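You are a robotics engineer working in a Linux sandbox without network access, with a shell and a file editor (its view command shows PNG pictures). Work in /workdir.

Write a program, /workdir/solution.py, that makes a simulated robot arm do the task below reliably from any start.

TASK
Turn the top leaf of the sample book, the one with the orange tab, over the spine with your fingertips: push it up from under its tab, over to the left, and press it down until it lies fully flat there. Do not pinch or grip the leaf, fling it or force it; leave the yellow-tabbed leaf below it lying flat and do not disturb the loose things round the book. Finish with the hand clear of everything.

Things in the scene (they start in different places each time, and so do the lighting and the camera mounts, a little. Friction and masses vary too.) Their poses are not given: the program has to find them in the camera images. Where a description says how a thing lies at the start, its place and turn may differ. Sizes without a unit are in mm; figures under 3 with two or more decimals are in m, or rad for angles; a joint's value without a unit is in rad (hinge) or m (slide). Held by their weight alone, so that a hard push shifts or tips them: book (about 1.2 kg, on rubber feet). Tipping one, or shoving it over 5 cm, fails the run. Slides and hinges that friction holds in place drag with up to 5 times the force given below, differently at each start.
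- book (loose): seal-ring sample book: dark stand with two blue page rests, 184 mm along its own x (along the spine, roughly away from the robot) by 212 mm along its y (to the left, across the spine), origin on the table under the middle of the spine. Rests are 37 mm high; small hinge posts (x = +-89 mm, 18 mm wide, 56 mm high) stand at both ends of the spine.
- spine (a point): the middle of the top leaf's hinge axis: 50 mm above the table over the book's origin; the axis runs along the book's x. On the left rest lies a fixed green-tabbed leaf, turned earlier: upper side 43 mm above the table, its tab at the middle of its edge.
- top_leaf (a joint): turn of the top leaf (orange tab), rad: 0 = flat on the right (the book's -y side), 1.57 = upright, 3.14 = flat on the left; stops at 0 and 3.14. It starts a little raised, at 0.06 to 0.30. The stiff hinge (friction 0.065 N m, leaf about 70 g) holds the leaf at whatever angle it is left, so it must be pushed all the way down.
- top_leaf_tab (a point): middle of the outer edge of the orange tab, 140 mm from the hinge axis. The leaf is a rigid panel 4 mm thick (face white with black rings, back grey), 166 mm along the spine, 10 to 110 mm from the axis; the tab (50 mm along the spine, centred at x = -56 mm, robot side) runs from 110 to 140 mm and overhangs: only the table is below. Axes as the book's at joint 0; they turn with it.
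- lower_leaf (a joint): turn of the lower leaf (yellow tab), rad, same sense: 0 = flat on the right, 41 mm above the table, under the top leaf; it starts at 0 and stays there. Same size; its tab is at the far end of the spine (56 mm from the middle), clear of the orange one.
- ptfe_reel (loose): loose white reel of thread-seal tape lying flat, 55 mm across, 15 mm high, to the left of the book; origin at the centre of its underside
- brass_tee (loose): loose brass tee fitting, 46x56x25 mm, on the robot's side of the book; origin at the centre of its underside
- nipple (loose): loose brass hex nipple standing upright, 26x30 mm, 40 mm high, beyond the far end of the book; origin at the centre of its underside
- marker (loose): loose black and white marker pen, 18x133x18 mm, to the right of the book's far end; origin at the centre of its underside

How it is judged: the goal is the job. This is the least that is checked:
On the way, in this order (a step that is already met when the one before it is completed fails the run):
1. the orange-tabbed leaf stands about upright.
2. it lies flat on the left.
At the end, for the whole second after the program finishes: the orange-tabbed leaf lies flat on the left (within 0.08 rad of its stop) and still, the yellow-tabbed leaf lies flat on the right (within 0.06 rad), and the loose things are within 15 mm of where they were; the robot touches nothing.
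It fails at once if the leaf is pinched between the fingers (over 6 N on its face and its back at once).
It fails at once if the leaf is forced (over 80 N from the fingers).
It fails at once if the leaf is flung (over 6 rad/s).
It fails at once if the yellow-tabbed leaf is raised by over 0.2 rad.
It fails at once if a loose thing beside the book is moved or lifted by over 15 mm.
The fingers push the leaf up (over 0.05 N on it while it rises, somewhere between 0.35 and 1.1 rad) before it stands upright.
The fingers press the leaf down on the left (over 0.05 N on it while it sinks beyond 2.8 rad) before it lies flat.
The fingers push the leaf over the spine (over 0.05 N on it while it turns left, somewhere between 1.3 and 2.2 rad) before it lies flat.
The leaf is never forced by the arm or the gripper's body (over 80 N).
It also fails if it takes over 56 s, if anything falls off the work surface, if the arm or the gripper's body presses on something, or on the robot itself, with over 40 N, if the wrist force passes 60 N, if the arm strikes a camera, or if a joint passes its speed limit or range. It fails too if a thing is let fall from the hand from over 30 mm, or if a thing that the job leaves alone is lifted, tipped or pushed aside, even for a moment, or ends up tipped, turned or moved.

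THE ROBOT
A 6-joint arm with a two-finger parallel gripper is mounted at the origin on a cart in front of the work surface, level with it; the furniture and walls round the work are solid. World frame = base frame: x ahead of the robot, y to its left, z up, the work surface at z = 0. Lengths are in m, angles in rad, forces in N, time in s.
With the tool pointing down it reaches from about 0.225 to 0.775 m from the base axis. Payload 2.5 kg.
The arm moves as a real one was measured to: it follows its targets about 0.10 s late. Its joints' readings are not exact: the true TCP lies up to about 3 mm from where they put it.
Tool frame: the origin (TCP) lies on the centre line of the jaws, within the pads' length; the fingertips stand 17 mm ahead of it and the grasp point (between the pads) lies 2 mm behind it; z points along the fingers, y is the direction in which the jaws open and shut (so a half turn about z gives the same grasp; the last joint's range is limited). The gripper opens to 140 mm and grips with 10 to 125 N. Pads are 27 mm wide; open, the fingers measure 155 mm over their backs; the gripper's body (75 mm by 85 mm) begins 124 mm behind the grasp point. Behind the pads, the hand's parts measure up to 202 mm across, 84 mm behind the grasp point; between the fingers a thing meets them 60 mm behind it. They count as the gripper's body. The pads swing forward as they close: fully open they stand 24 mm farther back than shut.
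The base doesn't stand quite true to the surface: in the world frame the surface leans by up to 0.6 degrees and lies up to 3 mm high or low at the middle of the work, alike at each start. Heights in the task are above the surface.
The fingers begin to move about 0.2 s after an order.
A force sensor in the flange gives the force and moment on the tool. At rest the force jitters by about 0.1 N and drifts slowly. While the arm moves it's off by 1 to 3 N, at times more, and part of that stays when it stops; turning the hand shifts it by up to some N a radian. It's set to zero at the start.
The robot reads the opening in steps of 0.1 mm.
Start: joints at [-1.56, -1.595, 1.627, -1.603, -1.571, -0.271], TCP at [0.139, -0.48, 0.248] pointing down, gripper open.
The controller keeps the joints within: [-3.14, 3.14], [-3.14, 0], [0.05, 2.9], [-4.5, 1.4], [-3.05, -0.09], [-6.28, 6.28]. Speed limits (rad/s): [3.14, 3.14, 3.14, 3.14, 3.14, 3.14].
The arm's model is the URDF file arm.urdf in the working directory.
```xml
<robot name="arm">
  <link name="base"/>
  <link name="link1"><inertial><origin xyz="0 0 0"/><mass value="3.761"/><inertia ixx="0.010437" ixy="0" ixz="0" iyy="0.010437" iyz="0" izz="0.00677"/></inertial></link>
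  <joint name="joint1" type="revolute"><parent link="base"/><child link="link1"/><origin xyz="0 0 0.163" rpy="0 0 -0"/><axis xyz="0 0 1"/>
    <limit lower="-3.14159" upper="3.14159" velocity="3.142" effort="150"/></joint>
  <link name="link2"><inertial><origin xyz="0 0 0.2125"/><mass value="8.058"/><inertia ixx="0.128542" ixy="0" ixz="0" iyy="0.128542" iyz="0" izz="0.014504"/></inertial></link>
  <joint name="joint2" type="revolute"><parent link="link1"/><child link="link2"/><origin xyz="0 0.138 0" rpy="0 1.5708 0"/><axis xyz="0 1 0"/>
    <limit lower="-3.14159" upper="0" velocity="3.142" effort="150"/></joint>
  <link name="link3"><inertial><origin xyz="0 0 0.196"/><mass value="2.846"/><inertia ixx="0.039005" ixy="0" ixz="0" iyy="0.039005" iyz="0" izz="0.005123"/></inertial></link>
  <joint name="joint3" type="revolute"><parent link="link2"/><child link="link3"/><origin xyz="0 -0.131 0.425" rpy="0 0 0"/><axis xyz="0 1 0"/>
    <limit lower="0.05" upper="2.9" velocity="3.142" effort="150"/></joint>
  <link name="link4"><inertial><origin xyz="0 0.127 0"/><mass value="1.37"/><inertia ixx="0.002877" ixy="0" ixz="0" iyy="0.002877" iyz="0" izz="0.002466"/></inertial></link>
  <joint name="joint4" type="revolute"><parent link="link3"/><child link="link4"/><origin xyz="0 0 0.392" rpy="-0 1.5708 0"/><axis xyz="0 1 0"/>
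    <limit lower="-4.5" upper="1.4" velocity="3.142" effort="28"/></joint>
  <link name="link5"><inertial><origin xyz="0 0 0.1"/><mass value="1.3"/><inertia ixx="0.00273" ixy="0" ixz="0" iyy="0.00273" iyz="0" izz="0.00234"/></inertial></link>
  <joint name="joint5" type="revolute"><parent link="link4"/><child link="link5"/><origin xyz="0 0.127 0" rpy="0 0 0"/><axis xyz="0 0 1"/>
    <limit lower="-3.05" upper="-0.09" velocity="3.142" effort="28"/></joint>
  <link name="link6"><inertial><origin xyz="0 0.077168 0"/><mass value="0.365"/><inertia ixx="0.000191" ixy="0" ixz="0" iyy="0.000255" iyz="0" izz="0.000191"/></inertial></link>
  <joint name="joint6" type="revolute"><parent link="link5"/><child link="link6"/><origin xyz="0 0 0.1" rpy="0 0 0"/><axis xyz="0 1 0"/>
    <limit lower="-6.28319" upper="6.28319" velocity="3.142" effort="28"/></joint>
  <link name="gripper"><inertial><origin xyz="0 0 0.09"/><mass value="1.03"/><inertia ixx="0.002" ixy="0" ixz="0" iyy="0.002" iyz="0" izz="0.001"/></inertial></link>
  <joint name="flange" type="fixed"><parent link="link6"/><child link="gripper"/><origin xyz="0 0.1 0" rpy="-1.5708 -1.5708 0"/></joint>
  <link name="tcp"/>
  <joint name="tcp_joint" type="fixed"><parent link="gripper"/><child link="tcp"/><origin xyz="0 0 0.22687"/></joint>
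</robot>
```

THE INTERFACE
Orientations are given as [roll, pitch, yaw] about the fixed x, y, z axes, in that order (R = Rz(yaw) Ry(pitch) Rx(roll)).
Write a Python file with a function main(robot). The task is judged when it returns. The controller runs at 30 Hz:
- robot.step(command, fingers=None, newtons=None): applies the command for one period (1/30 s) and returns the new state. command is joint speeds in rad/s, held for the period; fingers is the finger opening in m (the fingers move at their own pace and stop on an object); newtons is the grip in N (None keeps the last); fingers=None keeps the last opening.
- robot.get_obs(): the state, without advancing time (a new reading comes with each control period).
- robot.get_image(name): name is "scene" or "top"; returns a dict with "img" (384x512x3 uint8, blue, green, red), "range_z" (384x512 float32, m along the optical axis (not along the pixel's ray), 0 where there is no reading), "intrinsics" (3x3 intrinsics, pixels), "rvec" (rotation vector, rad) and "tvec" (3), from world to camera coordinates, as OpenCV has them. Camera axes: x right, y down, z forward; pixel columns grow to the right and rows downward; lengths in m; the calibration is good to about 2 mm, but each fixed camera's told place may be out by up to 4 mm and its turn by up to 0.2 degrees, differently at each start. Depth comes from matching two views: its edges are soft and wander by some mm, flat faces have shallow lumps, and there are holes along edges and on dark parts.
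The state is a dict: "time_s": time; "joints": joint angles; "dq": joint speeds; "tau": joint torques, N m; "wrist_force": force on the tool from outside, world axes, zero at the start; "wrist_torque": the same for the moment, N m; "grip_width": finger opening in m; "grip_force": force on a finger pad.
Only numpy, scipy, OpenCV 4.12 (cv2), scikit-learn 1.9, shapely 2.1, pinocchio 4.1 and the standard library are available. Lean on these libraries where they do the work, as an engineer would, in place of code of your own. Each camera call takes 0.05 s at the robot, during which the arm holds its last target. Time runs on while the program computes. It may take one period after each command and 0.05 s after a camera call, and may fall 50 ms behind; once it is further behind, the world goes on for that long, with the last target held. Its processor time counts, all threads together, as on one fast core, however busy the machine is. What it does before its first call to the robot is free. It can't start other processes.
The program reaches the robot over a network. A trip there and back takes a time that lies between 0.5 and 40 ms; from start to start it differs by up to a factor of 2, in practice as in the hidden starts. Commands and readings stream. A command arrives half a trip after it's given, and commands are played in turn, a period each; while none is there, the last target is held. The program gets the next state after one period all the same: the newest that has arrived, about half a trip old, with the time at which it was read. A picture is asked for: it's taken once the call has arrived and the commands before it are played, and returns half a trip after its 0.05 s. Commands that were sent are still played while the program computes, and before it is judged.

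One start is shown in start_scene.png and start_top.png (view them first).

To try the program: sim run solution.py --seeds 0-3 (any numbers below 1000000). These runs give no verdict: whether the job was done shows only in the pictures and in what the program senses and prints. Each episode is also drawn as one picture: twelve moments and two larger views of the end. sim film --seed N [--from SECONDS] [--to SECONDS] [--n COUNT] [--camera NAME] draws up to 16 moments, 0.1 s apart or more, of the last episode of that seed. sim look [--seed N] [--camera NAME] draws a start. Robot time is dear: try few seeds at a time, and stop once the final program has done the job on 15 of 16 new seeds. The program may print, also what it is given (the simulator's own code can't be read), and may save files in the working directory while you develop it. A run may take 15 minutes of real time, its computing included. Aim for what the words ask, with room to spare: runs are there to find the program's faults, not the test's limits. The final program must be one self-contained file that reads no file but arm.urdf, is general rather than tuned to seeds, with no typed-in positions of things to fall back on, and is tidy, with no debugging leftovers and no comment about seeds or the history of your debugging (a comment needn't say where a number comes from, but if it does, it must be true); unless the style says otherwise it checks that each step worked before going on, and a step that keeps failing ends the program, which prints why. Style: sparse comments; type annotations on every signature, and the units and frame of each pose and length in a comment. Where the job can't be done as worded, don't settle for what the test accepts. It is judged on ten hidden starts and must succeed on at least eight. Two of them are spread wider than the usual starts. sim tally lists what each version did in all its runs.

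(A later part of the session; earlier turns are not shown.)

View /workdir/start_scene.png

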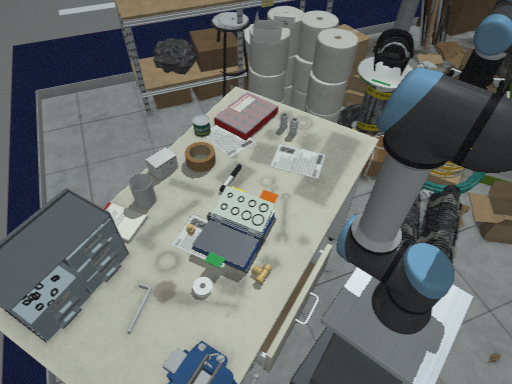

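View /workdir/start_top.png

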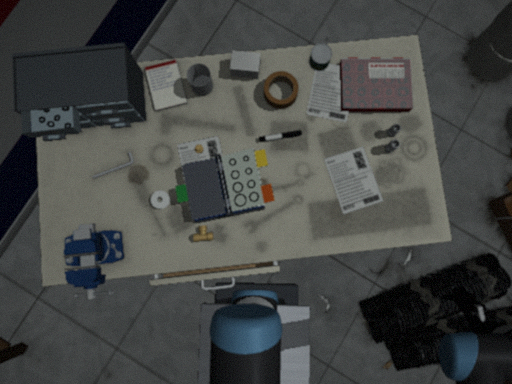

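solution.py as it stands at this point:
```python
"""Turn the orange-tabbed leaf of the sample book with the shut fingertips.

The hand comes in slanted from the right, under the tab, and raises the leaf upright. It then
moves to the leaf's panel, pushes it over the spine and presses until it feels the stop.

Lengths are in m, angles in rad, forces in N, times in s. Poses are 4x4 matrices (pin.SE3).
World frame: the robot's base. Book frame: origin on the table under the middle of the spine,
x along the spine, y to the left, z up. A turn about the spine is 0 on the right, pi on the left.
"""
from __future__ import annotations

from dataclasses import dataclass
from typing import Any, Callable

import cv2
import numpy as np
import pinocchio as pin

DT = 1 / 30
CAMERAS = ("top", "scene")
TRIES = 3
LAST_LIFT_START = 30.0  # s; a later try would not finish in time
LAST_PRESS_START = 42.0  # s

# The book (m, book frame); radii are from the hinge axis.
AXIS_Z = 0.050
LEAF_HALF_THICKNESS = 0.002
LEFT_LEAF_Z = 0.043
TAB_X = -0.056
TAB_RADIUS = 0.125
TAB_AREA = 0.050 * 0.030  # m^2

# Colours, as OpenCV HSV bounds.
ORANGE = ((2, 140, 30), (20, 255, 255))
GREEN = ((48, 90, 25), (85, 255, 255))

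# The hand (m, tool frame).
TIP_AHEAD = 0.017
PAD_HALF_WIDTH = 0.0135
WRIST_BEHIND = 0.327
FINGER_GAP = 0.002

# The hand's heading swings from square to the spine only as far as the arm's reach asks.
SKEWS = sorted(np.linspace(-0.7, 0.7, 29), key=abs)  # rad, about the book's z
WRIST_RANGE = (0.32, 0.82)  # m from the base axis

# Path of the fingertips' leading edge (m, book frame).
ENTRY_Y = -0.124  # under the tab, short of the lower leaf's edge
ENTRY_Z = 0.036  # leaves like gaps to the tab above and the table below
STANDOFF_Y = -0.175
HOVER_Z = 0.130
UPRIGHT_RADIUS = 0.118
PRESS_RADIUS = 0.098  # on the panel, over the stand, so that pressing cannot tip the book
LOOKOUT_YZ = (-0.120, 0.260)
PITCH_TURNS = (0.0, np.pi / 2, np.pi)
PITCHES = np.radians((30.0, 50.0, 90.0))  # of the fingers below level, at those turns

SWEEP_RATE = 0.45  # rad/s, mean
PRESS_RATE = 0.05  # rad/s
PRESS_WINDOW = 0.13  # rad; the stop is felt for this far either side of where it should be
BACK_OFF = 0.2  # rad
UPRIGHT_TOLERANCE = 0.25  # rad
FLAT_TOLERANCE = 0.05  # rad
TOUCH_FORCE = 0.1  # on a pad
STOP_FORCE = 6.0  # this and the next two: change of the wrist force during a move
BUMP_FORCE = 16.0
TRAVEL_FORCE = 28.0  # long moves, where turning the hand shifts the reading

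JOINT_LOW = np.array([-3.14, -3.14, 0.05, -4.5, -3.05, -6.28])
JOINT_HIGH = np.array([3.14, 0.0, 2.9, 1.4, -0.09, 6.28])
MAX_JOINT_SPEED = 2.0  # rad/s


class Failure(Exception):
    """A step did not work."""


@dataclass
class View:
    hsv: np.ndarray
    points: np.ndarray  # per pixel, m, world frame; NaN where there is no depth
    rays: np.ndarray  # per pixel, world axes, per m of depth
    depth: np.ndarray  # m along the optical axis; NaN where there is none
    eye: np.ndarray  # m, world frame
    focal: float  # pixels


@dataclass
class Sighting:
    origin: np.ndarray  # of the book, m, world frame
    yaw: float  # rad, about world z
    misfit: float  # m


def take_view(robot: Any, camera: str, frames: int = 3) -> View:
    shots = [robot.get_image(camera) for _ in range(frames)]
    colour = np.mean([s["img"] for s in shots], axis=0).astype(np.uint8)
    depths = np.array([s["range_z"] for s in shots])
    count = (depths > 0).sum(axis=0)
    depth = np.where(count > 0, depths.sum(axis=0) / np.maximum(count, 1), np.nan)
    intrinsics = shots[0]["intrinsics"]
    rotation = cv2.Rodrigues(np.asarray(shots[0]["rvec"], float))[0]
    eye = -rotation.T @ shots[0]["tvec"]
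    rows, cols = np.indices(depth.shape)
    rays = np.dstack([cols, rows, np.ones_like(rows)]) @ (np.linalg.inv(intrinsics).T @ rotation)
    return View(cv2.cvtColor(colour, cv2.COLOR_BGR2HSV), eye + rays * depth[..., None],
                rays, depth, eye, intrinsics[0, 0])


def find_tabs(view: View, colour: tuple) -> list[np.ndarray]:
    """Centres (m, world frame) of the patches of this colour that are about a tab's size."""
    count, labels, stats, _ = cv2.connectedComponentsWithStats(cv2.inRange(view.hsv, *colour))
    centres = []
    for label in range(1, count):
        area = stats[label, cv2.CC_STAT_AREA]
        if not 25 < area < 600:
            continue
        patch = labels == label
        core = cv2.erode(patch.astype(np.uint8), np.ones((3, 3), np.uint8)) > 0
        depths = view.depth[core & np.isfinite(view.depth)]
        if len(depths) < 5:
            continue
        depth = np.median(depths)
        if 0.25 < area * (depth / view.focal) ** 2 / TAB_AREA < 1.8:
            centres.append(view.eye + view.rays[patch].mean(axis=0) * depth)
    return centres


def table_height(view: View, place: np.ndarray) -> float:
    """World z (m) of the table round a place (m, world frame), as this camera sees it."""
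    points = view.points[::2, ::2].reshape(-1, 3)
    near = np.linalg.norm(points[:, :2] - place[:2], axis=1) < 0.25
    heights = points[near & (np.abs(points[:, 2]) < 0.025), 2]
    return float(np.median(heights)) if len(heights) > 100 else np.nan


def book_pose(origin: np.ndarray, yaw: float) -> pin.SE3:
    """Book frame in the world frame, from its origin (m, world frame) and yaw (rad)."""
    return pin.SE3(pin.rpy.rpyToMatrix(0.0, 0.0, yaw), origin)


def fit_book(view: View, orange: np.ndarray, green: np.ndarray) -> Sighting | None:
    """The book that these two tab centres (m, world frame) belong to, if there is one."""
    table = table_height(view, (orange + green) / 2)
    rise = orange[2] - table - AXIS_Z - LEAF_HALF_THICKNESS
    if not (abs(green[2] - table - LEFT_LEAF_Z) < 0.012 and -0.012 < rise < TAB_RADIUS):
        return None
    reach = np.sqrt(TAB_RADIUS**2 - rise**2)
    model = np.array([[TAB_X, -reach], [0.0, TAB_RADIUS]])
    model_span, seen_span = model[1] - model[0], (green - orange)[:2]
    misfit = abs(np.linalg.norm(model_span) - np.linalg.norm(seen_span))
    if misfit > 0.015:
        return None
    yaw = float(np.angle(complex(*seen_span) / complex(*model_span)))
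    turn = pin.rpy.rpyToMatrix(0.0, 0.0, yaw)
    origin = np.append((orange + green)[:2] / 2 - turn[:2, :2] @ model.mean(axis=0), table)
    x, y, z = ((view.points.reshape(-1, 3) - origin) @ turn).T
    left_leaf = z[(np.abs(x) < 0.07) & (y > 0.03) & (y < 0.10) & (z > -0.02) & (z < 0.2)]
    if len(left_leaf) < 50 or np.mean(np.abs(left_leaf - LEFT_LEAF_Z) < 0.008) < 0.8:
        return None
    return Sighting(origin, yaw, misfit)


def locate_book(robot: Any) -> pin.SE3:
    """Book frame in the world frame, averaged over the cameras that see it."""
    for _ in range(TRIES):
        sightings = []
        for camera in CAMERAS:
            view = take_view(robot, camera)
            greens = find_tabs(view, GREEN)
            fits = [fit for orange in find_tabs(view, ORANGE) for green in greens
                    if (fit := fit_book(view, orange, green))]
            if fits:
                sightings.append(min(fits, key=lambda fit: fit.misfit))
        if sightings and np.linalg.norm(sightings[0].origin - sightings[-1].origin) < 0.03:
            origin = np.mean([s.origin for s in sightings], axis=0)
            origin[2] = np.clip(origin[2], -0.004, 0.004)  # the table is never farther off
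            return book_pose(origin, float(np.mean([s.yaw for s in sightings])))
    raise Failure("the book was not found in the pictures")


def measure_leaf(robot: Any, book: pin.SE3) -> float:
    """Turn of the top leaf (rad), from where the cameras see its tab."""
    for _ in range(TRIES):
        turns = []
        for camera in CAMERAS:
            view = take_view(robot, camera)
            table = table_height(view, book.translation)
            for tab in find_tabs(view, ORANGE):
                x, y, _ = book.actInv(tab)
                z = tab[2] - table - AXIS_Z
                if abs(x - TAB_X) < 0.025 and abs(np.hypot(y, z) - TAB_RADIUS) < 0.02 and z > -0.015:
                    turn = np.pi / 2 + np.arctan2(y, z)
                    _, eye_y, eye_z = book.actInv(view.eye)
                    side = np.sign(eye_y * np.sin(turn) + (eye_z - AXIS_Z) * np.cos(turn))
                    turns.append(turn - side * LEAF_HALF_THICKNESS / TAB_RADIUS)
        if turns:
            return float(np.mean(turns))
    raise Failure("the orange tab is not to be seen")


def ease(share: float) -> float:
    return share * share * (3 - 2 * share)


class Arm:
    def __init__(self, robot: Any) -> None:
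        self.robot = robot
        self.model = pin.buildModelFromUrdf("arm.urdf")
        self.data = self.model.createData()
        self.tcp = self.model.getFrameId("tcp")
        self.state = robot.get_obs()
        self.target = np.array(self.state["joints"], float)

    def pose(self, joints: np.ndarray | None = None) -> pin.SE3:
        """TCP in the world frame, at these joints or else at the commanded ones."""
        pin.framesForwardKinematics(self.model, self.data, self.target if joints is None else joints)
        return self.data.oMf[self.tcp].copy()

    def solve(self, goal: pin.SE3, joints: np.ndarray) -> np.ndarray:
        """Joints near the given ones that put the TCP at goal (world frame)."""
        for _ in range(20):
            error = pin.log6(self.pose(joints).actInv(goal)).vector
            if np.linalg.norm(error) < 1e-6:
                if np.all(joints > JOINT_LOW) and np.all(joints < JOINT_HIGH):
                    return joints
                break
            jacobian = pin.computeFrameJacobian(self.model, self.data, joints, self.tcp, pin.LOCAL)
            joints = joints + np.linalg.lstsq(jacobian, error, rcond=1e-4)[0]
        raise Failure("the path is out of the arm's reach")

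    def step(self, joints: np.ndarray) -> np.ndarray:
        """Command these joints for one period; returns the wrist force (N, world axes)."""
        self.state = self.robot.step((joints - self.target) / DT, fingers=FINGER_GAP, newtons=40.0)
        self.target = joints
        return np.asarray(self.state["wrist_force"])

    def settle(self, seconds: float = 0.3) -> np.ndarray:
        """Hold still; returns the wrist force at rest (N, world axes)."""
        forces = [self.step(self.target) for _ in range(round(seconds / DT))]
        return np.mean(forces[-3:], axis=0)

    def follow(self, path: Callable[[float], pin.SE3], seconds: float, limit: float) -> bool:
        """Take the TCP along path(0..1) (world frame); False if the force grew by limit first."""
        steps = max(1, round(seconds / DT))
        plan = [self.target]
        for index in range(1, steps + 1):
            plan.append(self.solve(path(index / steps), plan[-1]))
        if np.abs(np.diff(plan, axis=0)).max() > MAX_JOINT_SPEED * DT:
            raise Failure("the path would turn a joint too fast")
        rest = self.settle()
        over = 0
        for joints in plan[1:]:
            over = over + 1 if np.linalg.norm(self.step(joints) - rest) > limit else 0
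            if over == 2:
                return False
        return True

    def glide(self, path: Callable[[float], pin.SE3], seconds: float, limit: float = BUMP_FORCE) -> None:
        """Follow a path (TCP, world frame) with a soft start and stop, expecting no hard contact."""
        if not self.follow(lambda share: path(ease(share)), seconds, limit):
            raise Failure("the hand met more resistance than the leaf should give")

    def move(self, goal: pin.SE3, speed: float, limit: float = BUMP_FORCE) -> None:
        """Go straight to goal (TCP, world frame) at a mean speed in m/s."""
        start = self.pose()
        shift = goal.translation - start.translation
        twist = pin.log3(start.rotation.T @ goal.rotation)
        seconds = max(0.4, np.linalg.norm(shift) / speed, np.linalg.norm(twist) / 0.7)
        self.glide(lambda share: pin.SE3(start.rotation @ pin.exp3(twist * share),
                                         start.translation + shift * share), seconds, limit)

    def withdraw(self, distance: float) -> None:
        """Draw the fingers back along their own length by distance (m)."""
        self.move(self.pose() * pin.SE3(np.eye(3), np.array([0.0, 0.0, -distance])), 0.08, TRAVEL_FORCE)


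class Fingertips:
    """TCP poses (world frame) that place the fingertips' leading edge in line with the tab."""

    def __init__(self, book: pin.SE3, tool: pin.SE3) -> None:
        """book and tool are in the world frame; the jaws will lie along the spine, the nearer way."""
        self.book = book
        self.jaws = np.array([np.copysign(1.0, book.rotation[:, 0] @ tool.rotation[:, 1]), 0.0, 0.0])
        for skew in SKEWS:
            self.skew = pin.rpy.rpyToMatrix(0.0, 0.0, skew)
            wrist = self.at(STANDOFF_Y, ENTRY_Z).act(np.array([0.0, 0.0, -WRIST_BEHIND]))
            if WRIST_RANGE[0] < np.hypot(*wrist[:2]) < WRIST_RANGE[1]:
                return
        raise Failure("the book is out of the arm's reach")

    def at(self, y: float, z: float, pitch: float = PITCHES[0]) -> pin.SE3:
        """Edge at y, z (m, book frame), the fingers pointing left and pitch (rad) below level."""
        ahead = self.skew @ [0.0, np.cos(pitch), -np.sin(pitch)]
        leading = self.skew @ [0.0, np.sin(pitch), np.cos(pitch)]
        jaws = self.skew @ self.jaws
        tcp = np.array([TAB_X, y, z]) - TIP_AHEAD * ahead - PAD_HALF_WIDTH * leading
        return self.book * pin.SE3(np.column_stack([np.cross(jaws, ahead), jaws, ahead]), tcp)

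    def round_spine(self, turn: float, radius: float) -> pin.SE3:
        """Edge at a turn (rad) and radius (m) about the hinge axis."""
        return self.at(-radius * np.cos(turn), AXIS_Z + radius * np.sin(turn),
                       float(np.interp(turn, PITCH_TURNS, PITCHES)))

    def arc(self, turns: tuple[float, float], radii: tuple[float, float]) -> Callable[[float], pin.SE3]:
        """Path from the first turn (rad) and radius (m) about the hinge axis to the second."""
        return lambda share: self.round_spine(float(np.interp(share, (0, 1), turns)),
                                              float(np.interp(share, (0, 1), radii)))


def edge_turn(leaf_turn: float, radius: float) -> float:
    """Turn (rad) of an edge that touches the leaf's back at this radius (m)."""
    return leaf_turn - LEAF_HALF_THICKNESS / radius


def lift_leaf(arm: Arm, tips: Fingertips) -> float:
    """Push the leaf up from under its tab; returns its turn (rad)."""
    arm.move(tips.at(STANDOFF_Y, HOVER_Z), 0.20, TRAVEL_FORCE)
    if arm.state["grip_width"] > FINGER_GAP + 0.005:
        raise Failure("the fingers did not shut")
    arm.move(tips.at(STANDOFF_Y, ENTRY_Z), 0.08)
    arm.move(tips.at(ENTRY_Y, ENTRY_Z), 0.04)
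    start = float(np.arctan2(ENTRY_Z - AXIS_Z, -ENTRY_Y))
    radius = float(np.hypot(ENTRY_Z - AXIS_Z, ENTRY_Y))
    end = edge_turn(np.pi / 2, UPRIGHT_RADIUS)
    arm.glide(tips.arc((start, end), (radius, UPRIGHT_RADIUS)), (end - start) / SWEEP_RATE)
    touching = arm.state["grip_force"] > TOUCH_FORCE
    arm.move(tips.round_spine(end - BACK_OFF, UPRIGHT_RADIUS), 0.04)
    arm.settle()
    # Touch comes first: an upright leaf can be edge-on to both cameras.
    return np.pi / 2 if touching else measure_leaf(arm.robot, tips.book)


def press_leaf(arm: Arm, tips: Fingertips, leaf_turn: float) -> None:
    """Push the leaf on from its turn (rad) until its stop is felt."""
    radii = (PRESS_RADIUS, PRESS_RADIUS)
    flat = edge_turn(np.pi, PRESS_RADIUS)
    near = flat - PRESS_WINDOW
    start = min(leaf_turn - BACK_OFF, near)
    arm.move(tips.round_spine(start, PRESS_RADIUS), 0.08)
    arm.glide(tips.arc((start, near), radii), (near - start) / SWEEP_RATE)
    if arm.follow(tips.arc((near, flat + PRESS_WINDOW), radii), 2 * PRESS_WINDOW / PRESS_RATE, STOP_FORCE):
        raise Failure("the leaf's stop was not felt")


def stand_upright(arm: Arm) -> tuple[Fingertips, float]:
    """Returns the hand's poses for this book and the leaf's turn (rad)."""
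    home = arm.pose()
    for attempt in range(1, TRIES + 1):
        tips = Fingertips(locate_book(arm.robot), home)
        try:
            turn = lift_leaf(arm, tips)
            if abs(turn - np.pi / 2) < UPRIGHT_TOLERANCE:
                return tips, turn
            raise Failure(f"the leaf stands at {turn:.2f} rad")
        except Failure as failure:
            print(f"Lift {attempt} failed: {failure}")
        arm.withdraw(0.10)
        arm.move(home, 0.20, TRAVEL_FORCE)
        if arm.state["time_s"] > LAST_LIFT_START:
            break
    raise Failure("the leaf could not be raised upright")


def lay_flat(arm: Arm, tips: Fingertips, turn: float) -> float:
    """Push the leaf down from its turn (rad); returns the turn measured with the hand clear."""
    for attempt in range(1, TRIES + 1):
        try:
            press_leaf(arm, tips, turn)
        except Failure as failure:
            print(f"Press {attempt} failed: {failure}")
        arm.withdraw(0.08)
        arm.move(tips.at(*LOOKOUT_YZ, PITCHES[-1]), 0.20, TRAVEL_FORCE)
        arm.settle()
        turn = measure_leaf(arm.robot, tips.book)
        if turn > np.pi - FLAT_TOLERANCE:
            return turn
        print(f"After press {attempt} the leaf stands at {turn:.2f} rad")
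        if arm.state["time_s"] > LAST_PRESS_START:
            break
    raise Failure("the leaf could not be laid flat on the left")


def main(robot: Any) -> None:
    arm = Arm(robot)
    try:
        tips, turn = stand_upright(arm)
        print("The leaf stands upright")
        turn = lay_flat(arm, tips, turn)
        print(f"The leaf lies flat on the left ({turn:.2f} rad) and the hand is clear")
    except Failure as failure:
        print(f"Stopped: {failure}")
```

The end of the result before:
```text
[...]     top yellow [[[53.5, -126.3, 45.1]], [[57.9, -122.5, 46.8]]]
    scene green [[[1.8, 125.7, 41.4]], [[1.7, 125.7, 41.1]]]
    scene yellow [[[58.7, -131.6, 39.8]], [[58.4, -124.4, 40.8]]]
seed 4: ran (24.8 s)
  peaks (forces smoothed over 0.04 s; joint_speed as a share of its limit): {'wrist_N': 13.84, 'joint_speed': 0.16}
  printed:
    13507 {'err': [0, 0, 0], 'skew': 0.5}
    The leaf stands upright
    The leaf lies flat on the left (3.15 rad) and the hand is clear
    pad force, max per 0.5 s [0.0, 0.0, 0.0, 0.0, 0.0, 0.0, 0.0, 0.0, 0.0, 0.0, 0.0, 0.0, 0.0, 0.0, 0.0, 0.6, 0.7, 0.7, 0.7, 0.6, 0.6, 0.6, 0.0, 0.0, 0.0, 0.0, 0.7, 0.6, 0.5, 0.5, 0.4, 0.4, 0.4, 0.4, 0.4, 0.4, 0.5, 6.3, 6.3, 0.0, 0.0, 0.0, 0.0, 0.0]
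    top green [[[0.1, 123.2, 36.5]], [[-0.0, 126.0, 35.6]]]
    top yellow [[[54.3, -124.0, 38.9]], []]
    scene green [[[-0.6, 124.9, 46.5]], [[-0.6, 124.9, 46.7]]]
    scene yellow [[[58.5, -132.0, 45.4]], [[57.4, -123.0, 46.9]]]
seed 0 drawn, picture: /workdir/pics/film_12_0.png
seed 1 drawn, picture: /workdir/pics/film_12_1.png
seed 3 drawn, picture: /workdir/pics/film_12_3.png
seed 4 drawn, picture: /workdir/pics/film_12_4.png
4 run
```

```bash
cd /workdir; sed -i 's/LAST_LIFT_START = 30.0/LAST_LIFT_START = 28.0/; s/^Lengths are in m, angles in rad, forces in N, times in s. Poses are 4x4 matrices (pin.SE3)./Lengths are in m, angles in rad, forces in N, times in s. Poses are pin.SE3./' solution.py; cat solution.py; sim run solution.py --seeds 100-107
```

```text
"""Turn the orange-tabbed leaf of the sample book with the shut fingertips.

The hand comes in slanted from the right, under the tab, and raises the leaf upright. It then
moves to the leaf's panel, pushes it over the spine and presses until it feels the stop.

Lengths are in m, angles in rad, forces in N, times in s. Poses are pin.SE3.
World frame: the robot's base. Book frame: origin on the table under the middle of the spine,
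x along the spine, y to the left, z up. A turn about the spine is 0 on the right, pi on the left.
"""
from __future__ import annotations

from dataclasses import dataclass
from typing import Any, Callable

import cv2
import numpy as np
import pinocchio as pin

DT = 1 / 30
CAMERAS = ("top", "scene")
TRIES = 3
LAST_LIFT_START = 28.0  # s; a later try would not finish in time
LAST_PRESS_START = 42.0  # s

# The book (m, book frame); radii are from the hinge axis.
AXIS_Z = 0.050
LEAF_HALF_THICKNESS = 0.002
LEFT_LEAF_Z = 0.043
TAB_X = -0.056
TAB_RADIUS = 0.125
TAB_AREA = 0.050 * 0.030  # m^2

# Colours, as OpenCV HSV bounds.
ORANGE = ((2, 140, 30), (20, 255, 255))
GREEN = ((48, 90, 25), (85, 255, 255))

# The hand (m, tool frame).
TIP_AHEAD = 0.017
PAD_HALF_WIDTH = 0.0135
WRIST_BEHIND = 0.327
FINGER_GAP = 0.002

# The hand's heading swings from square to the spine only as far as the arm's reach asks.
SKEWS = sorted(np.linspace(-0.7, 0.7, 29), key=abs)  # rad, about the book's z
WRIST_RANGE = (0.32, 0.82)  # m from the base axis

# Path of the fingertips' leading edge (m, book frame).
ENTRY_Y = -0.124  # under the tab, short of the lower leaf's edge
ENTRY_Z = 0.036  # leaves like gaps to the tab above and the table below
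STANDOFF_Y = -0.175
HOVER_Z = 0.130
UPRIGHT_RADIUS = 0.118
PRESS_RADIUS = 0.098  # on the panel, over the stand, so that pressing cannot tip the book
LOOKOUT_YZ = (-0.120, 0.260)
PITCH_TURNS = (0.0, np.pi / 2, np.pi)
PITCHES = np.radians((30.0, 50.0, 90.0))  # of the fingers below level, at those turns

SWEEP_RATE = 0.45  # rad/s, mean
PRESS_RATE = 0.05  # rad/s
PRESS_WINDOW = 0.13  # rad; the stop is felt for this far either side of where it should be
BACK_OFF = 0.2  # rad
UPRIGHT_TOLERANCE = 0.25  # rad
FLAT_TOLERANCE = 0.05  # rad
TOUCH_FORCE = 0.1  # on a pad
STOP_FORCE = 6.0  # this and the next two: change of the wrist force during a move
BUMP_FORCE = 16.0
TRAVEL_FORCE = 28.0  # long moves, where turning the hand shifts the reading

JOINT_LOW = np.array([-3.14, -3.14, 0.05, -4.5, -3.05, -6.28])
JOINT_HIGH = np.array([3.14, 0.0, 2.9, 1.4, -0.09, 6.28])
MAX_JOINT_SPEED = 2.0  # rad/s


class Failure(Exception):
    """A step did not work."""


@dataclass
class View:
    hsv: np.ndarray
    points: np.ndarray  # per pixel, m, world frame; NaN where there is no depth
    rays: np.ndarray  # per pixel, world axes, per m of depth
    depth: np.ndarray  # m along the optical axis; NaN where there is none
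    eye: np.ndarray  # m, world frame
    focal: float  # pixels


@dataclass
class Sighting:
    origin: np.ndarray  # of the book, m, world frame
    yaw: float  # rad, about world z
    misfit: float  # m


def take_view(robot: Any, camera: str, frames: int = 3) -> View:
    shots = [robot.get_image(camera) for _ in range(frames)]
    colour = np.mean([s["img"] for s in shots], axis=0).astype(np.uint8)
    depths = np.array([s["range_z"] for s in shots])
    count = (depths > 0).sum(axis=0)
    depth = np.where(count > 0, depths.sum(axis=0) / np.maximum(count, 1), np.nan)
    intrinsics = shots[0]["intrinsics"]
    rotation = cv2.Rodrigues(np.asarray(shots[0]["rvec"], float))[0]
    eye = -rotation.T @ shots[0]["tvec"]
    rows, cols = np.indices(depth.shape)
    rays = np.dstack([cols, rows, np.ones_like(rows)]) @ (np.linalg.inv(intrinsics).T @ rotation)
    return View(cv2.cvtColor(colour, cv2.COLOR_BGR2HSV), eye + rays * depth[..., None],
                rays, depth, eye, intrinsics[0, 0])


def find_tabs(view: View, colour: tuple) -> list[np.ndarray]:
    """Centres (m, world frame) of the patches of this colour that are about a tab's size."""
    count, labels, stats, _ = cv2.connectedComponentsWithStats(cv2.inRange(view.hsv, *colour))
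    centres = []
    for label in range(1, count):
        area = stats[label, cv2.CC_STAT_AREA]
        if not 25 < area < 600:
            continue
        patch = labels == label
        core = cv2.erode(patch.astype(np.uint8), np.ones((3, 3), np.uint8)) > 0
        depths = view.depth[core & np.isfinite(view.depth)]
        if len(depths) < 5:
            continue
        depth = np.median(depths)
        if 0.25 < area * (depth / view.focal) ** 2 / TAB_AREA < 1.8:
            centres.append(view.eye + view.rays[patch].mean(axis=0) * depth)
    return centres


def table_height(view: View, place: np.ndarray) -> float:
    """World z (m) of the table round a place (m, world frame), as this camera sees it."""
    points = view.points[::2, ::2].reshape(-1, 3)
    near = np.linalg.norm(points[:, :2] - place[:2], axis=1) < 0.25
    heights = points[near & (np.abs(points[:, 2]) < 0.025), 2]
    return float(np.median(heights)) if len(heights) > 100 else np.nan


def book_pose(origin: np.ndarray, yaw: float) -> pin.SE3:
    """Book frame in the world frame, from its origin (m, world frame) and yaw (rad)."""
    return pin.SE3(pin.rpy.rpyToMatrix(0.0, 0.0, yaw), origin)


def fit_book(view: View, orange: np.ndarray, green: np.ndarray) -> Sighting | None:
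    """The book that these two tab centres (m, world frame) belong to, if there is one."""
    table = table_height(view, (orange + green) / 2)
    rise = orange[2] - table - AXIS_Z - LEAF_HALF_THICKNESS
    if not (abs(green[2] - table - LEFT_LEAF_Z) < 0.012 and -0.012 < rise < TAB_RADIUS):
        return None
    reach = np.sqrt(TAB_RADIUS**2 - rise**2)
    model = np.array([[TAB_X, -reach], [0.0, TAB_RADIUS]])
    model_span, seen_span = model[1] - model[0], (green - orange)[:2]
    misfit = abs(np.linalg.norm(model_span) - np.linalg.norm(seen_span))
    if misfit > 0.015:
        return None
    yaw = float(np.angle(complex(*seen_span) / complex(*model_span)))
    turn = pin.rpy.rpyToMatrix(0.0, 0.0, yaw)
    origin = np.append((orange + green)[:2] / 2 - turn[:2, :2] @ model.mean(axis=0), table)
    x, y, z = ((view.points.reshape(-1, 3) - origin) @ turn).T
    left_leaf = z[(np.abs(x) < 0.07) & (y > 0.03) & (y < 0.10) & (z > -0.02) & (z < 0.2)]
    if len(left_leaf) < 50 or np.mean(np.abs(left_leaf - LEFT_LEAF_Z) < 0.008) < 0.8:
        return None
    return Sighting(origin, yaw, misfit)


def locate_book(robot: Any) -> pin.SE3:
    """Book frame in the world frame, averaged over the cameras that see it."""
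    for _ in range(TRIES):
        sightings = []
        for camera in CAMERAS:
            view = take_view(robot, camera)
            greens = find_tabs(view, GREEN)
            fits = [fit for orange in find_tabs(view, ORANGE) for green in greens
                    if (fit := fit_book(view, orange, green))]
            if fits:
                sightings.append(min(fits, key=lambda fit: fit.misfit))
        if sightings and np.linalg.norm(sightings[0].origin - sightings[-1].origin) < 0.03:
            origin = np.mean([s.origin for s in sightings], axis=0)
            origin[2] = np.clip(origin[2], -0.004, 0.004)  # the table is never farther off
            return book_pose(origin, float(np.mean([s.yaw for s in sightings])))
    raise Failure("the book was not found in the pictures")


def measure_leaf(robot: Any, book: pin.SE3) -> float:
    """Turn of the top leaf (rad), from where the cameras see its tab."""
    for _ in range(TRIES):
        turns = []
        for camera in CAMERAS:
            view = take_view(robot, camera)
            table = table_height(view, book.translation)
            for tab in find_tabs(view, ORANGE):
                x, y, _ = book.actInv(tab)
                z = tab[2] - table - AXIS_Z
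                if abs(x - TAB_X) < 0.025 and abs(np.hypot(y, z) - TAB_RADIUS) < 0.02 and z > -0.015:
                    turn = np.pi / 2 + np.arctan2(y, z)
                    _, eye_y, eye_z = book.actInv(view.eye)
                    side = np.sign(eye_y * np.sin(turn) + (eye_z - AXIS_Z) * np.cos(turn))
                    turns.append(turn - side * LEAF_HALF_THICKNESS / TAB_RADIUS)
        if turns:
            return float(np.mean(turns))
    raise Failure("the orange tab is not to be seen")


def ease(share: float) -> float:
    return share * share * (3 - 2 * share)


class Arm:
    def __init__(self, robot: Any) -> None:
        self.robot = robot
        self.model = pin.buildModelFromUrdf("arm.urdf")
        self.data = self.model.createData()
        self.tcp = self.model.getFrameId("tcp")
        self.state = robot.get_obs()
        self.target = np.array(self.state["joints"], float)

    def pose(self, joints: np.ndarray | None = None) -> pin.SE3:
        """TCP in the world frame, at these joints or else at the commanded ones."""
        pin.framesForwardKinematics(self.model, self.data, self.target if joints is None else joints)
        return self.data.oMf[self.tcp].copy()

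    def solve(self, goal: pin.SE3, joints: np.ndarray) -> np.ndarray:
        """Joints near the given ones that put the TCP at goal (world frame)."""
        for _ in range(20):
            error = pin.log6(self.pose(joints).actInv(goal)).vector
            if np.linalg.norm(error) < 1e-6:
                if np.all(joints > JOINT_LOW) and np.all(joints < JOINT_HIGH):
                    return joints
                break
            jacobian = pin.computeFrameJacobian(self.model, self.data, joints, self.tcp, pin.LOCAL)
            joints = joints + np.linalg.lstsq(jacobian, error, rcond=1e-4)[0]
        raise Failure("the path is out of the arm's reach")

    def step(self, joints: np.ndarray) -> np.ndarray:
        """Command these joints for one period; returns the wrist force (N, world axes)."""
        self.state = self.robot.step((joints - self.target) / DT, fingers=FINGER_GAP, newtons=40.0)
        self.target = joints
        return np.asarray(self.state["wrist_force"])

    def settle(self, seconds: float = 0.3) -> np.ndarray:
        """Hold still; returns the wrist force at rest (N, world axes)."""
        forces = [self.step(self.target) for _ in range(round(seconds / DT))]
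        return np.mean(forces[-3:], axis=0)

    def follow(self, path: Callable[[float], pin.SE3], seconds: float, limit: float) -> bool:
        """Take the TCP along path(0..1) (world frame); False if the force grew by limit first."""
        steps = max(1, round(seconds / DT))
        plan = [self.target]
        for index in range(1, steps + 1):
            plan.append(self.solve(path(index / steps), plan[-1]))
        if np.abs(np.diff(plan, axis=0)).max() > MAX_JOINT_SPEED * DT:
            raise Failure("the path would turn a joint too fast")
        rest = self.settle()
        over = 0
        for joints in plan[1:]:
            over = over + 1 if np.linalg.norm(self.step(joints) - rest) > limit else 0
            if over == 2:
                return False
        return True

    def glide(self, path: Callable[[float], pin.SE3], seconds: float, limit: float = BUMP_FORCE) -> None:
        """Follow a path (TCP, world frame) with a soft start and stop, expecting no hard contact."""
        if not self.follow(lambda share: path(ease(share)), seconds, limit):
            raise Failure("the hand met more resistance than the leaf should give")

    def move(self, goal: pin.SE3, speed: float, limit: float = BUMP_FORCE) -> None:
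        """Go straight to goal (TCP, world frame) at a mean speed in m/s."""
        start = self.pose()
        shift = goal.translation - start.translation
        twist = pin.log3(start.rotation.T @ goal.rotation)
        seconds = max(0.4, np.linalg.norm(shift) / speed, np.linalg.norm(twist) / 0.7)
        self.glide(lambda share: pin.SE3(start.rotation @ pin.exp3(twist * share),
                                         start.translation + shift * share), seconds, limit)

    def withdraw(self, distance: float) -> None:
        """Draw the fingers back along their own length by distance (m)."""
        self.move(self.pose() * pin.SE3(np.eye(3), np.array([0.0, 0.0, -distance])), 0.08, TRAVEL_FORCE)


class Fingertips:
    """TCP poses (world frame) that place the fingertips' leading edge in line with the tab."""

    def __init__(self, book: pin.SE3, tool: pin.SE3) -> None:
        """book and tool are in the world frame; the jaws will lie along the spine, the nearer way."""
        self.book = book
        self.jaws = np.array([np.copysign(1.0, book.rotation[:, 0] @ tool.rotation[:, 1]), 0.0, 0.0])
        for skew in SKEWS:
            self.skew = pin.rpy.rpyToMatrix(0.0, 0.0, skew)
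            wrist = self.at(STANDOFF_Y, ENTRY_Z).act(np.array([0.0, 0.0, -WRIST_BEHIND]))
            if WRIST_RANGE[0] < np.hypot(*wrist[:2]) < WRIST_RANGE[1]:
                return
        raise Failure("the book is out of the arm's reach")

    def at(self, y: float, z: float, pitch: float = PITCHES[0]) -> pin.SE3:
        """Edge at y, z (m, book frame), the fingers pointing left and pitch (rad) below level."""
        ahead = self.skew @ [0.0, np.cos(pitch), -np.sin(pitch)]
        leading = self.skew @ [0.0, np.sin(pitch), np.cos(pitch)]
        jaws = self.skew @ self.jaws
        tcp = np.array([TAB_X, y, z]) - TIP_AHEAD * ahead - PAD_HALF_WIDTH * leading
        return self.book * pin.SE3(np.column_stack([np.cross(jaws, ahead), jaws, ahead]), tcp)

    def round_spine(self, turn: float, radius: float) -> pin.SE3:
        """Edge at a turn (rad) and radius (m) about the hinge axis."""
        return self.at(-radius * np.cos(turn), AXIS_Z + radius * np.sin(turn),
                       float(np.interp(turn, PITCH_TURNS, PITCHES)))

    def arc(self, turns: tuple[float, float], radii: tuple[float, float]) -> Callable[[float], pin.SE3]:
        """Path from the first turn (rad) and radius (m) about the hinge axis to the second."""
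        return lambda share: self.round_spine(float(np.interp(share, (0, 1), turns)),
                                              float(np.interp(share, (0, 1), radii)))


def edge_turn(leaf_turn: float, radius: float) -> float:
    """Turn (rad) of an edge that touches the leaf's back at this radius (m)."""
    return leaf_turn - LEAF_HALF_THICKNESS / radius


def lift_leaf(arm: Arm, tips: Fingertips) -> float:
    """Push the leaf up from under its tab; returns its turn (rad)."""
    arm.move(tips.at(STANDOFF_Y, HOVER_Z), 0.20, TRAVEL_FORCE)
    if arm.state["grip_width"] > FINGER_GAP + 0.005:
        raise Failure("the fingers did not shut")
    arm.move(tips.at(STANDOFF_Y, ENTRY_Z), 0.08)
    arm.move(tips.at(ENTRY_Y, ENTRY_Z), 0.04)
    start = float(np.arctan2(ENTRY_Z - AXIS_Z, -ENTRY_Y))
    radius = float(np.hypot(ENTRY_Z - AXIS_Z, ENTRY_Y))
    end = edge_turn(np.pi / 2, UPRIGHT_RADIUS)
    arm.glide(tips.arc((start, end), (radius, UPRIGHT_RADIUS)), (end - start) / SWEEP_RATE)
    touching = arm.state["grip_force"] > TOUCH_FORCE
    arm.move(tips.round_spine(end - BACK_OFF, UPRIGHT_RADIUS), 0.04)
    arm.settle()
    # Touch comes first: an upright leaf can be edge-on to both cameras.
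    return np.pi / 2 if touching else measure_leaf(arm.robot, tips.book)


def press_leaf(arm: Arm, tips: Fingertips, leaf_turn: float) -> None:
    """Push the leaf on from its turn (rad) until its stop is felt."""
    radii = (PRESS_RADIUS, PRESS_RADIUS)
    flat = edge_turn(np.pi, PRESS_RADIUS)
    near = flat - PRESS_WINDOW
    start = min(leaf_turn - BACK_OFF, near)
    arm.move(tips.round_spine(start, PRESS_RADIUS), 0.08)
    arm.glide(tips.arc((start, near), radii), (near - start) / SWEEP_RATE)
    if arm.follow(tips.arc((near, flat + PRESS_WINDOW), radii), 2 * PRESS_WINDOW / PRESS_RATE, STOP_FORCE):
        raise Failure("the leaf's stop was not felt")


def stand_upright(arm: Arm) -> tuple[Fingertips, float]:
    """Returns the hand's poses for this book and the leaf's turn (rad)."""
    home = arm.pose()
    for attempt in range(1, TRIES + 1):
        tips = Fingertips(locate_book(arm.robot), home)
        try:
            turn = lift_leaf(arm, tips)
            if abs(turn - np.pi / 2) < UPRIGHT_TOLERANCE:
                return tips, turn
            raise Failure(f"the leaf stands at {turn:.2f} rad")
        except Failure as failure:
            print(f"Lift {attempt} failed: {failure}")
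        arm.withdraw(0.10)
        arm.move(home, 0.20, TRAVEL_FORCE)
        if arm.state["time_s"] > LAST_LIFT_START:
            break
    raise Failure("the leaf could not be raised upright")


def lay_flat(arm: Arm, tips: Fingertips, turn: float) -> float:
    """Push the leaf down from its turn (rad); returns the turn measured with the hand clear."""
    for attempt in range(1, TRIES + 1):
        try:
            press_leaf(arm, tips, turn)
        except Failure as failure:
            print(f"Press {attempt} failed: {failure}")
        arm.withdraw(0.08)
        arm.move(tips.at(*LOOKOUT_YZ, PITCHES[-1]), 0.20, TRAVEL_FORCE)
        arm.settle()
        turn = measure_leaf(arm.robot, tips.book)
        if turn > np.pi - FLAT_TOLERANCE:
            return turn
        print(f"After press {attempt} the leaf stands at {turn:.2f} rad")
        if arm.state["time_s"] > LAST_PRESS_START:
            break
    raise Failure("the leaf could not be laid flat on the left")


def main(robot: Any) -> None:
    arm = Arm(robot)
    try:
        tips, turn = stand_upright(arm)
        print("The leaf stands upright")
        turn = lay_flat(arm, tips, turn)
        print(f"The leaf lies flat on the left ({turn:.2f} rad) and the hand is clear")
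    except Failure as failure:
        print(f"Stopped: {failure}")
seed 100: ran (24.65 s)
  peaks (forces smoothed over 0.04 s; joint_speed as a share of its limit): {'wrist_N': 16.18, 'joint_speed': 0.18}
  printed:
    The leaf stands upright
    The leaf lies flat on the left (3.15 rad) and the hand is clear
seed 101: ran (23.21 s)
  peaks (forces smoothed over 0.04 s; joint_speed as a share of its limit): {'wrist_N': 17.26, 'joint_speed': 0.2}
  printed:
    The leaf stands upright
    The leaf lies flat on the left (3.15 rad) and the hand is clear
seed 102: ran (24.02 s)
  peaks (forces smoothed over 0.04 s; joint_speed as a share of its limit): {'wrist_N': 18.12, 'joint_speed': 0.17}
  printed:
    The leaf stands upright
    The leaf lies flat on the left (3.14 rad) and the hand is clear
seed 103: ran (23.34 s)
  peaks (forces smoothed over 0.04 s; joint_speed as a share of its limit): {'wrist_N': 14.89, 'joint_speed': 0.18}
  printed:
    The leaf stands upright
    The leaf lies flat on the left (3.15 rad) and the hand is clear
seed 104: ran (23.74 s)
  peaks (forces smoothed over 0.04 s; joint_speed as a share of its limit): {'wrist_N': 17.61, 'joint_speed': 0.2}
  printed:
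    The leaf stands upright
    The leaf lies flat on the left (3.15 rad) and the hand is clear
seed 105: ran (24.68 s)
  peaks (forces smoothed over 0.04 s; joint_speed as a share of its limit): {'wrist_N': 17.01, 'joint_speed': 0.18}
  printed:
    The leaf stands upright
    The leaf lies flat on the left (3.15 rad) and the hand is clear
seed 106: ran (23.6 s)
  peaks (forces smoothed over 0.04 s; joint_speed as a share of its limit): {'wrist_N': 19.73, 'joint_speed': 0.21}
  printed:
    The leaf stands upright
    The leaf lies flat on the left (3.15 rad) and the hand is clear
seed 107: ran (23.53 s)
  peaks (forces smoothed over 0.04 s; joint_speed as a share of its limit): {'wrist_N': 18.08, 'joint_speed': 0.17}
  printed:
    The leaf stands upright
    The leaf lies flat on the left (3.14 rad) and the hand is clear
seed 100 drawn, picture: /workdir/pics/film_20_100.png
seed 101 drawn, picture: /workdir/pics/film_20_101.png
seed 102 drawn, picture: /workdir/pics/film_20_102.png
seed 103 drawn, picture: /workdir/pics/film_20_103.png
seed 104 drawn, picture: /workdir/pics/film_20_104.png
seed 105 drawn, picture: /workdir/pics/film_20_105.png
seed 106 drawn, picture: /workdir/pics/film_20_106.png
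seed 107 drawn, picture: /workdir/pics/film_20_107.png
8 run
```

```bash
cd /workdir; sim run solution.py --seeds 108-115 | grep -v drawn; python - <<'E'
import cv2,glob,numpy as np
T=[]
for s in range(100,116):
    im=cv2.imread(glob.glob(f'pics/film_*_{s}.png')[0])
    a=cv2.resize(im[60:190,60:210],(300,260),interpolation=cv2.INTER_CUBIC); b=im[675+120:675+380,600+120:600+420].copy()
    cv2.putText(a,str(s),(4,20),0,.7,(0,255,255),2);T.append(np.hstack([a,b]))
for k in (0,1): cv2.imwrite(f'pics/sum{k}.png',np.vstack([np.hstack(T[8*k+i:8*k+i+2]) for i in range(0,8,2)]))
E
sim tally
```

View /workdir/pics/sum0.png

View /workdir/pics/sum1.png

```text
seed 108: ran (24.42 s)
  peaks (forces smoothed over 0.04 s; joint_speed as a share of its limit): {'wrist_N': 17.06, 'joint_speed': 0.18}
  printed:
    The leaf stands upright
    The leaf lies flat on the left (3.14 rad) and the hand is clear
seed 109: ran (24.29 s)
  peaks (forces smoothed over 0.04 s; joint_speed as a share of its limit): {'wrist_N': 19.63, 'joint_speed': 0.18}
  printed:
    The leaf stands upright
    The leaf lies flat on the left (3.15 rad) and the hand is clear
seed 110: ran (23.81 s)
  peaks (forces smoothed over 0.04 s; joint_speed as a share of its limit): {'wrist_N': 16.58, 'joint_speed': 0.17}
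  printed:
    The leaf stands upright
    The leaf lies flat on the left (3.16 rad) and the hand is clear
seed 111: ran (23.46 s)
  peaks (forces smoothed over 0.04 s; joint_speed as a share of its limit): {'wrist_N': 18.68, 'joint_speed': 0.2}
  printed:
    The leaf stands upright
    The leaf lies flat on the left (3.15 rad) and the hand is clear
seed 112: ran (24.62 s)
  peaks (forces smoothed over 0.04 s; joint_speed as a share of its limit): {'wrist_N': 15.97, 'joint_speed': 0.18}
  printed:
    The leaf stands upright
    The leaf lies flat on the left (3.15 rad) and the hand is clear
seed 113: ran (24.07 s)
  peaks (forces smoothed over 0.04 s; joint_speed as a share of its limit): {'wrist_N': 15.58, 'joint_speed': 0.17}
  printed:
    The leaf stands upright
    The leaf lies flat on the left (3.15 rad) and the hand is clear
seed 114: ran (23.23 s)
  peaks (forces smoothed over 0.04 s; joint_speed as a share of its limit): {'wrist_N': 18.35, 'joint_speed': 0.19}
  printed:
    The leaf stands upright
    The leaf lies flat on the left (3.14 rad) and the hand is clear
seed 115: ran (24.14 s)
  peaks (forces smoothed over 0.04 s; joint_speed as a share of its limit): {'wrist_N': 16.09, 'joint_speed': 0.19}
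  printed:
    The leaf stands upright
    The leaf lies flat on the left (3.15 rad) and the hand is clear
8 run
version 1, cap.py: 6 runs, on seeds 0-5; peak wrist force 0 N, highest fall 0 mm, largest shift of a thing to be left alone 0 mm
version 2, solution.py: 2 runs, on seeds 0-1; peak wrist force 17 N, highest fall 0 mm, largest shift of a thing to be left alone 0 mm
version 3, trial.py: 4 runs, on seeds 0-1,3-4; peak wrist force 19 N, highest fall 0 mm, largest shift of a thing to be left alone 0 mm
version 4, solution.py as it stands: 16 runs, on seeds 100-115; peak wrist force 20 N, highest fall 0 mm, largest shift of a thing to be left alone 0 mm
```

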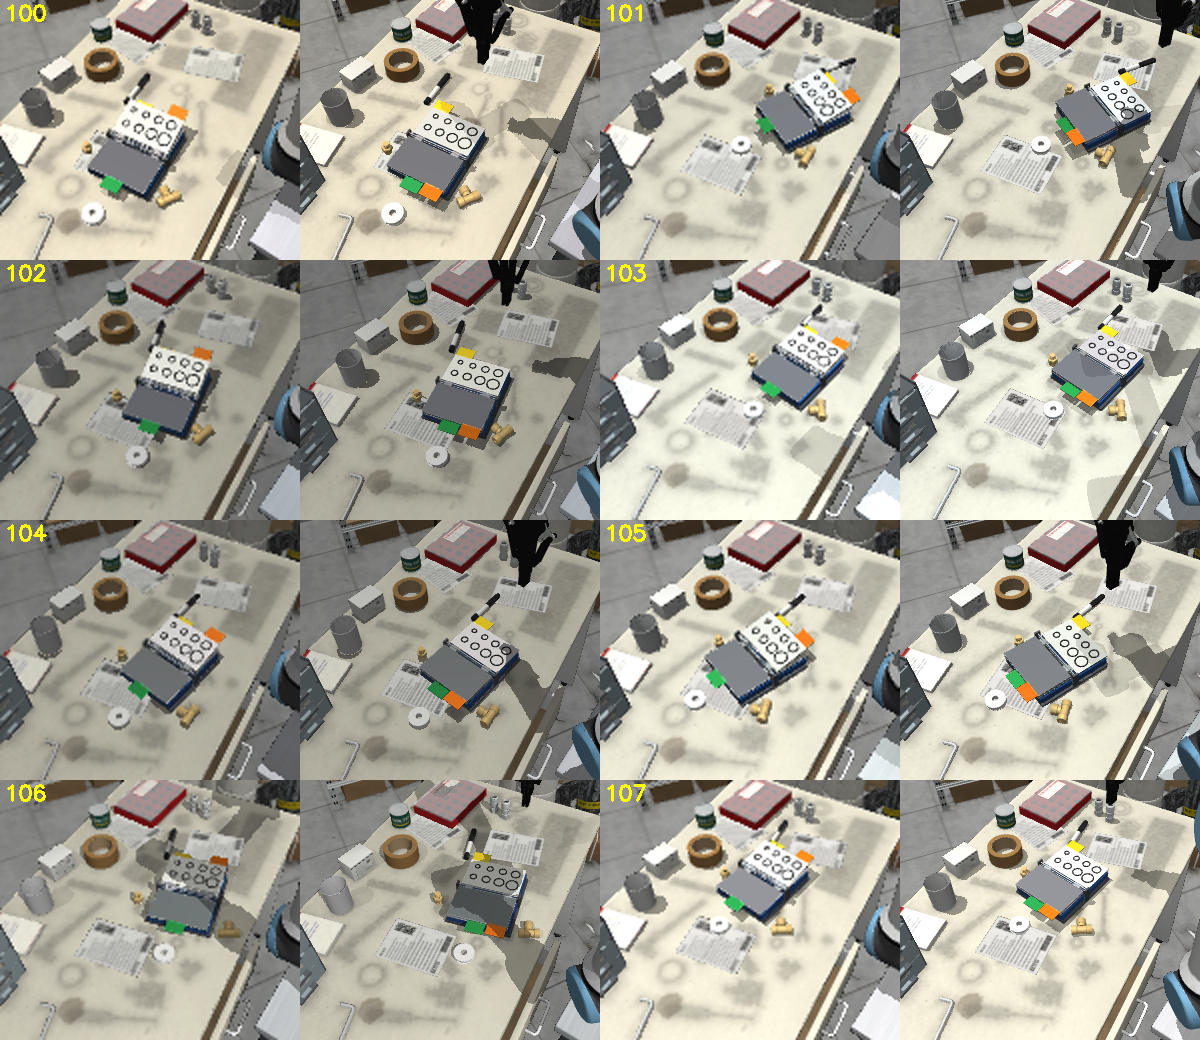

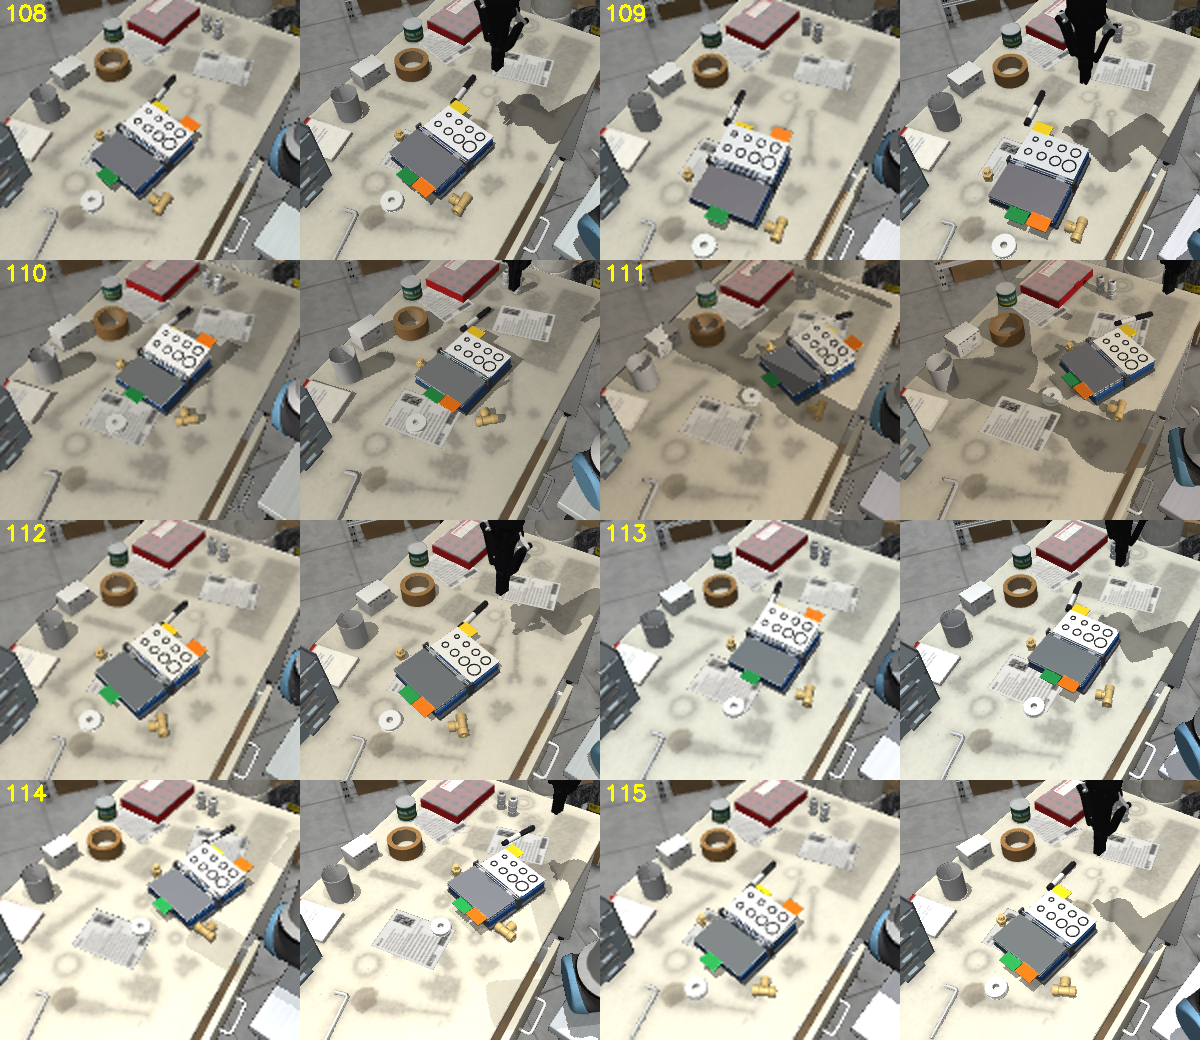

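```bash
cd /workdir; cat > off2.py <<'E'
import pickle, numpy as np, itertools, solution as S
class R:
    def __init__(s,d): s.d=d;s.i=0;s.q=[]
    def get_image(s,n): s.i+=1; return s.d[n][s.i%4]
    def get_obs(s): return s.d['obs']
    def step(s,*a,**k): s.q.append(s.arm.target); return dict(s.d['obs'],grip_width=0.,grip_force=1.)
r=R(pickle.load(open('data/s2.pkl','rb')))
P=S.take_view(r,'top').points.reshape(-1,3);P=P[(P[:,2]>.012)&(P[:,2]<.15)&(P[:,1]<-.25)&(P[:,0]>.35)&(P[:,0]<.95)&(P[:,1]>-.62)]
from sklearn.cluster import DBSCAN
l=DBSCAN(.01,min_samples=6).fit_predict(P)
for k in range(l.max()+1): print(P[l==k].min(0).round(3),P[l==k].max(0).round(3))
P=P[l>=0]
boxes=[((.0135,.009),(-.062,.017)),((.02,.065),(-.126,-.062)),((.0425,.0425),(-.33,-.126))]
for x,y,yaw in itertools.product((.44,.53,.62),(-.2,-.13),(-.5,0,.35,.5)):
    r.q=[];r.arm=arm=S.Arm(r)
    try:
        tips=S.Fingertips(S.book_pose(np.array([x,y,0]),yaw),arm.pose());S.lift_leaf(arm,tips)
        try:S.press_leaf(arm,tips,1.57)
        except S.Failure as e:
            if 'stop' not in str(e): raise
        arm.withdraw(.08);arm.move(tips.at(*S.LOOKOUT_YZ,S.PITCHES[-1]),.2)
    except S.Failure as e: print(x,y,yaw,'FAIL',e);continue
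    d=9
    for q in r.q[::3]:
        T=arm.pose(q);Q=(P-T.translation)@T.rotation
        for (a,b),(z0,z1) in boxes: d=min(d,np.linalg.norm(np.maximum(0,np.c_[abs(Q[:,0])-a,abs(Q[:,1])-b,np.maximum(z0-Q[:,2],Q[:,2]-z1)]),axis=1).min())
    print(x,y,yaw,'skew',np.arcsin(tips.skew[1,0]).round(2),'clear',round(d,3))
E
python off2.py
```

```text
[ 0.744 -0.473  0.012] [ 0.923 -0.25   0.045]
[ 0.668 -0.424  0.013] [ 0.698 -0.397  0.06 ]
[ 0.617 -0.424  0.013] [ 0.655 -0.387  0.064]
0.44 -0.2 -0.5 skew 0.0 clear 0.263
0.44 -0.2 0 skew 0.0 clear 0.168
0.44 -0.2 0.35 skew -0.4 clear 0.121
0.44 -0.2 0.5 skew -0.6 clear 0.1
0.44 -0.13 -0.5 skew 0.0 clear 0.279
0.44 -0.13 0 skew 0.0 clear 0.168
0.44 -0.13 0.35 skew 0.0 clear 0.067
0.44 -0.13 0.5 skew -0.25 clear 0.052
0.53 -0.2 -0.5 skew 0.0 clear 0.174
0.53 -0.2 0 skew -0.05 clear 0.082
0.53 -0.2 0.35 skew -0.65 clear 0.061
0.53 -0.2 0.5 FAIL the book is out of the arm's reach
0.53 -0.13 -0.5 skew 0.0 clear 0.196
0.53 -0.13 0 skew 0.0 clear 0.078
0.53 -0.13 0.35 skew -0.35 clear 0.014
0.53 -0.13 0.5 skew -0.6 clear 0.0
0.62 -0.2 -0.5 skew 0.0 clear 0.087
0.62 -0.2 0 skew -0.3 clear 0.018
0.62 -0.2 0.35 FAIL the book is out of the arm's reach
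0.62 -0.2 0.5 FAIL the book is out of the arm's reach
0.62 -0.13 -0.5 skew 0.0 clear 0.117
0.62 -0.13 0 skew -0.05 clear 0.0
0.62 -0.13 0.35 skew -0.65 clear 0.0
0.62 -0.13 0.5 FAIL the book is out of the arm's reach
```

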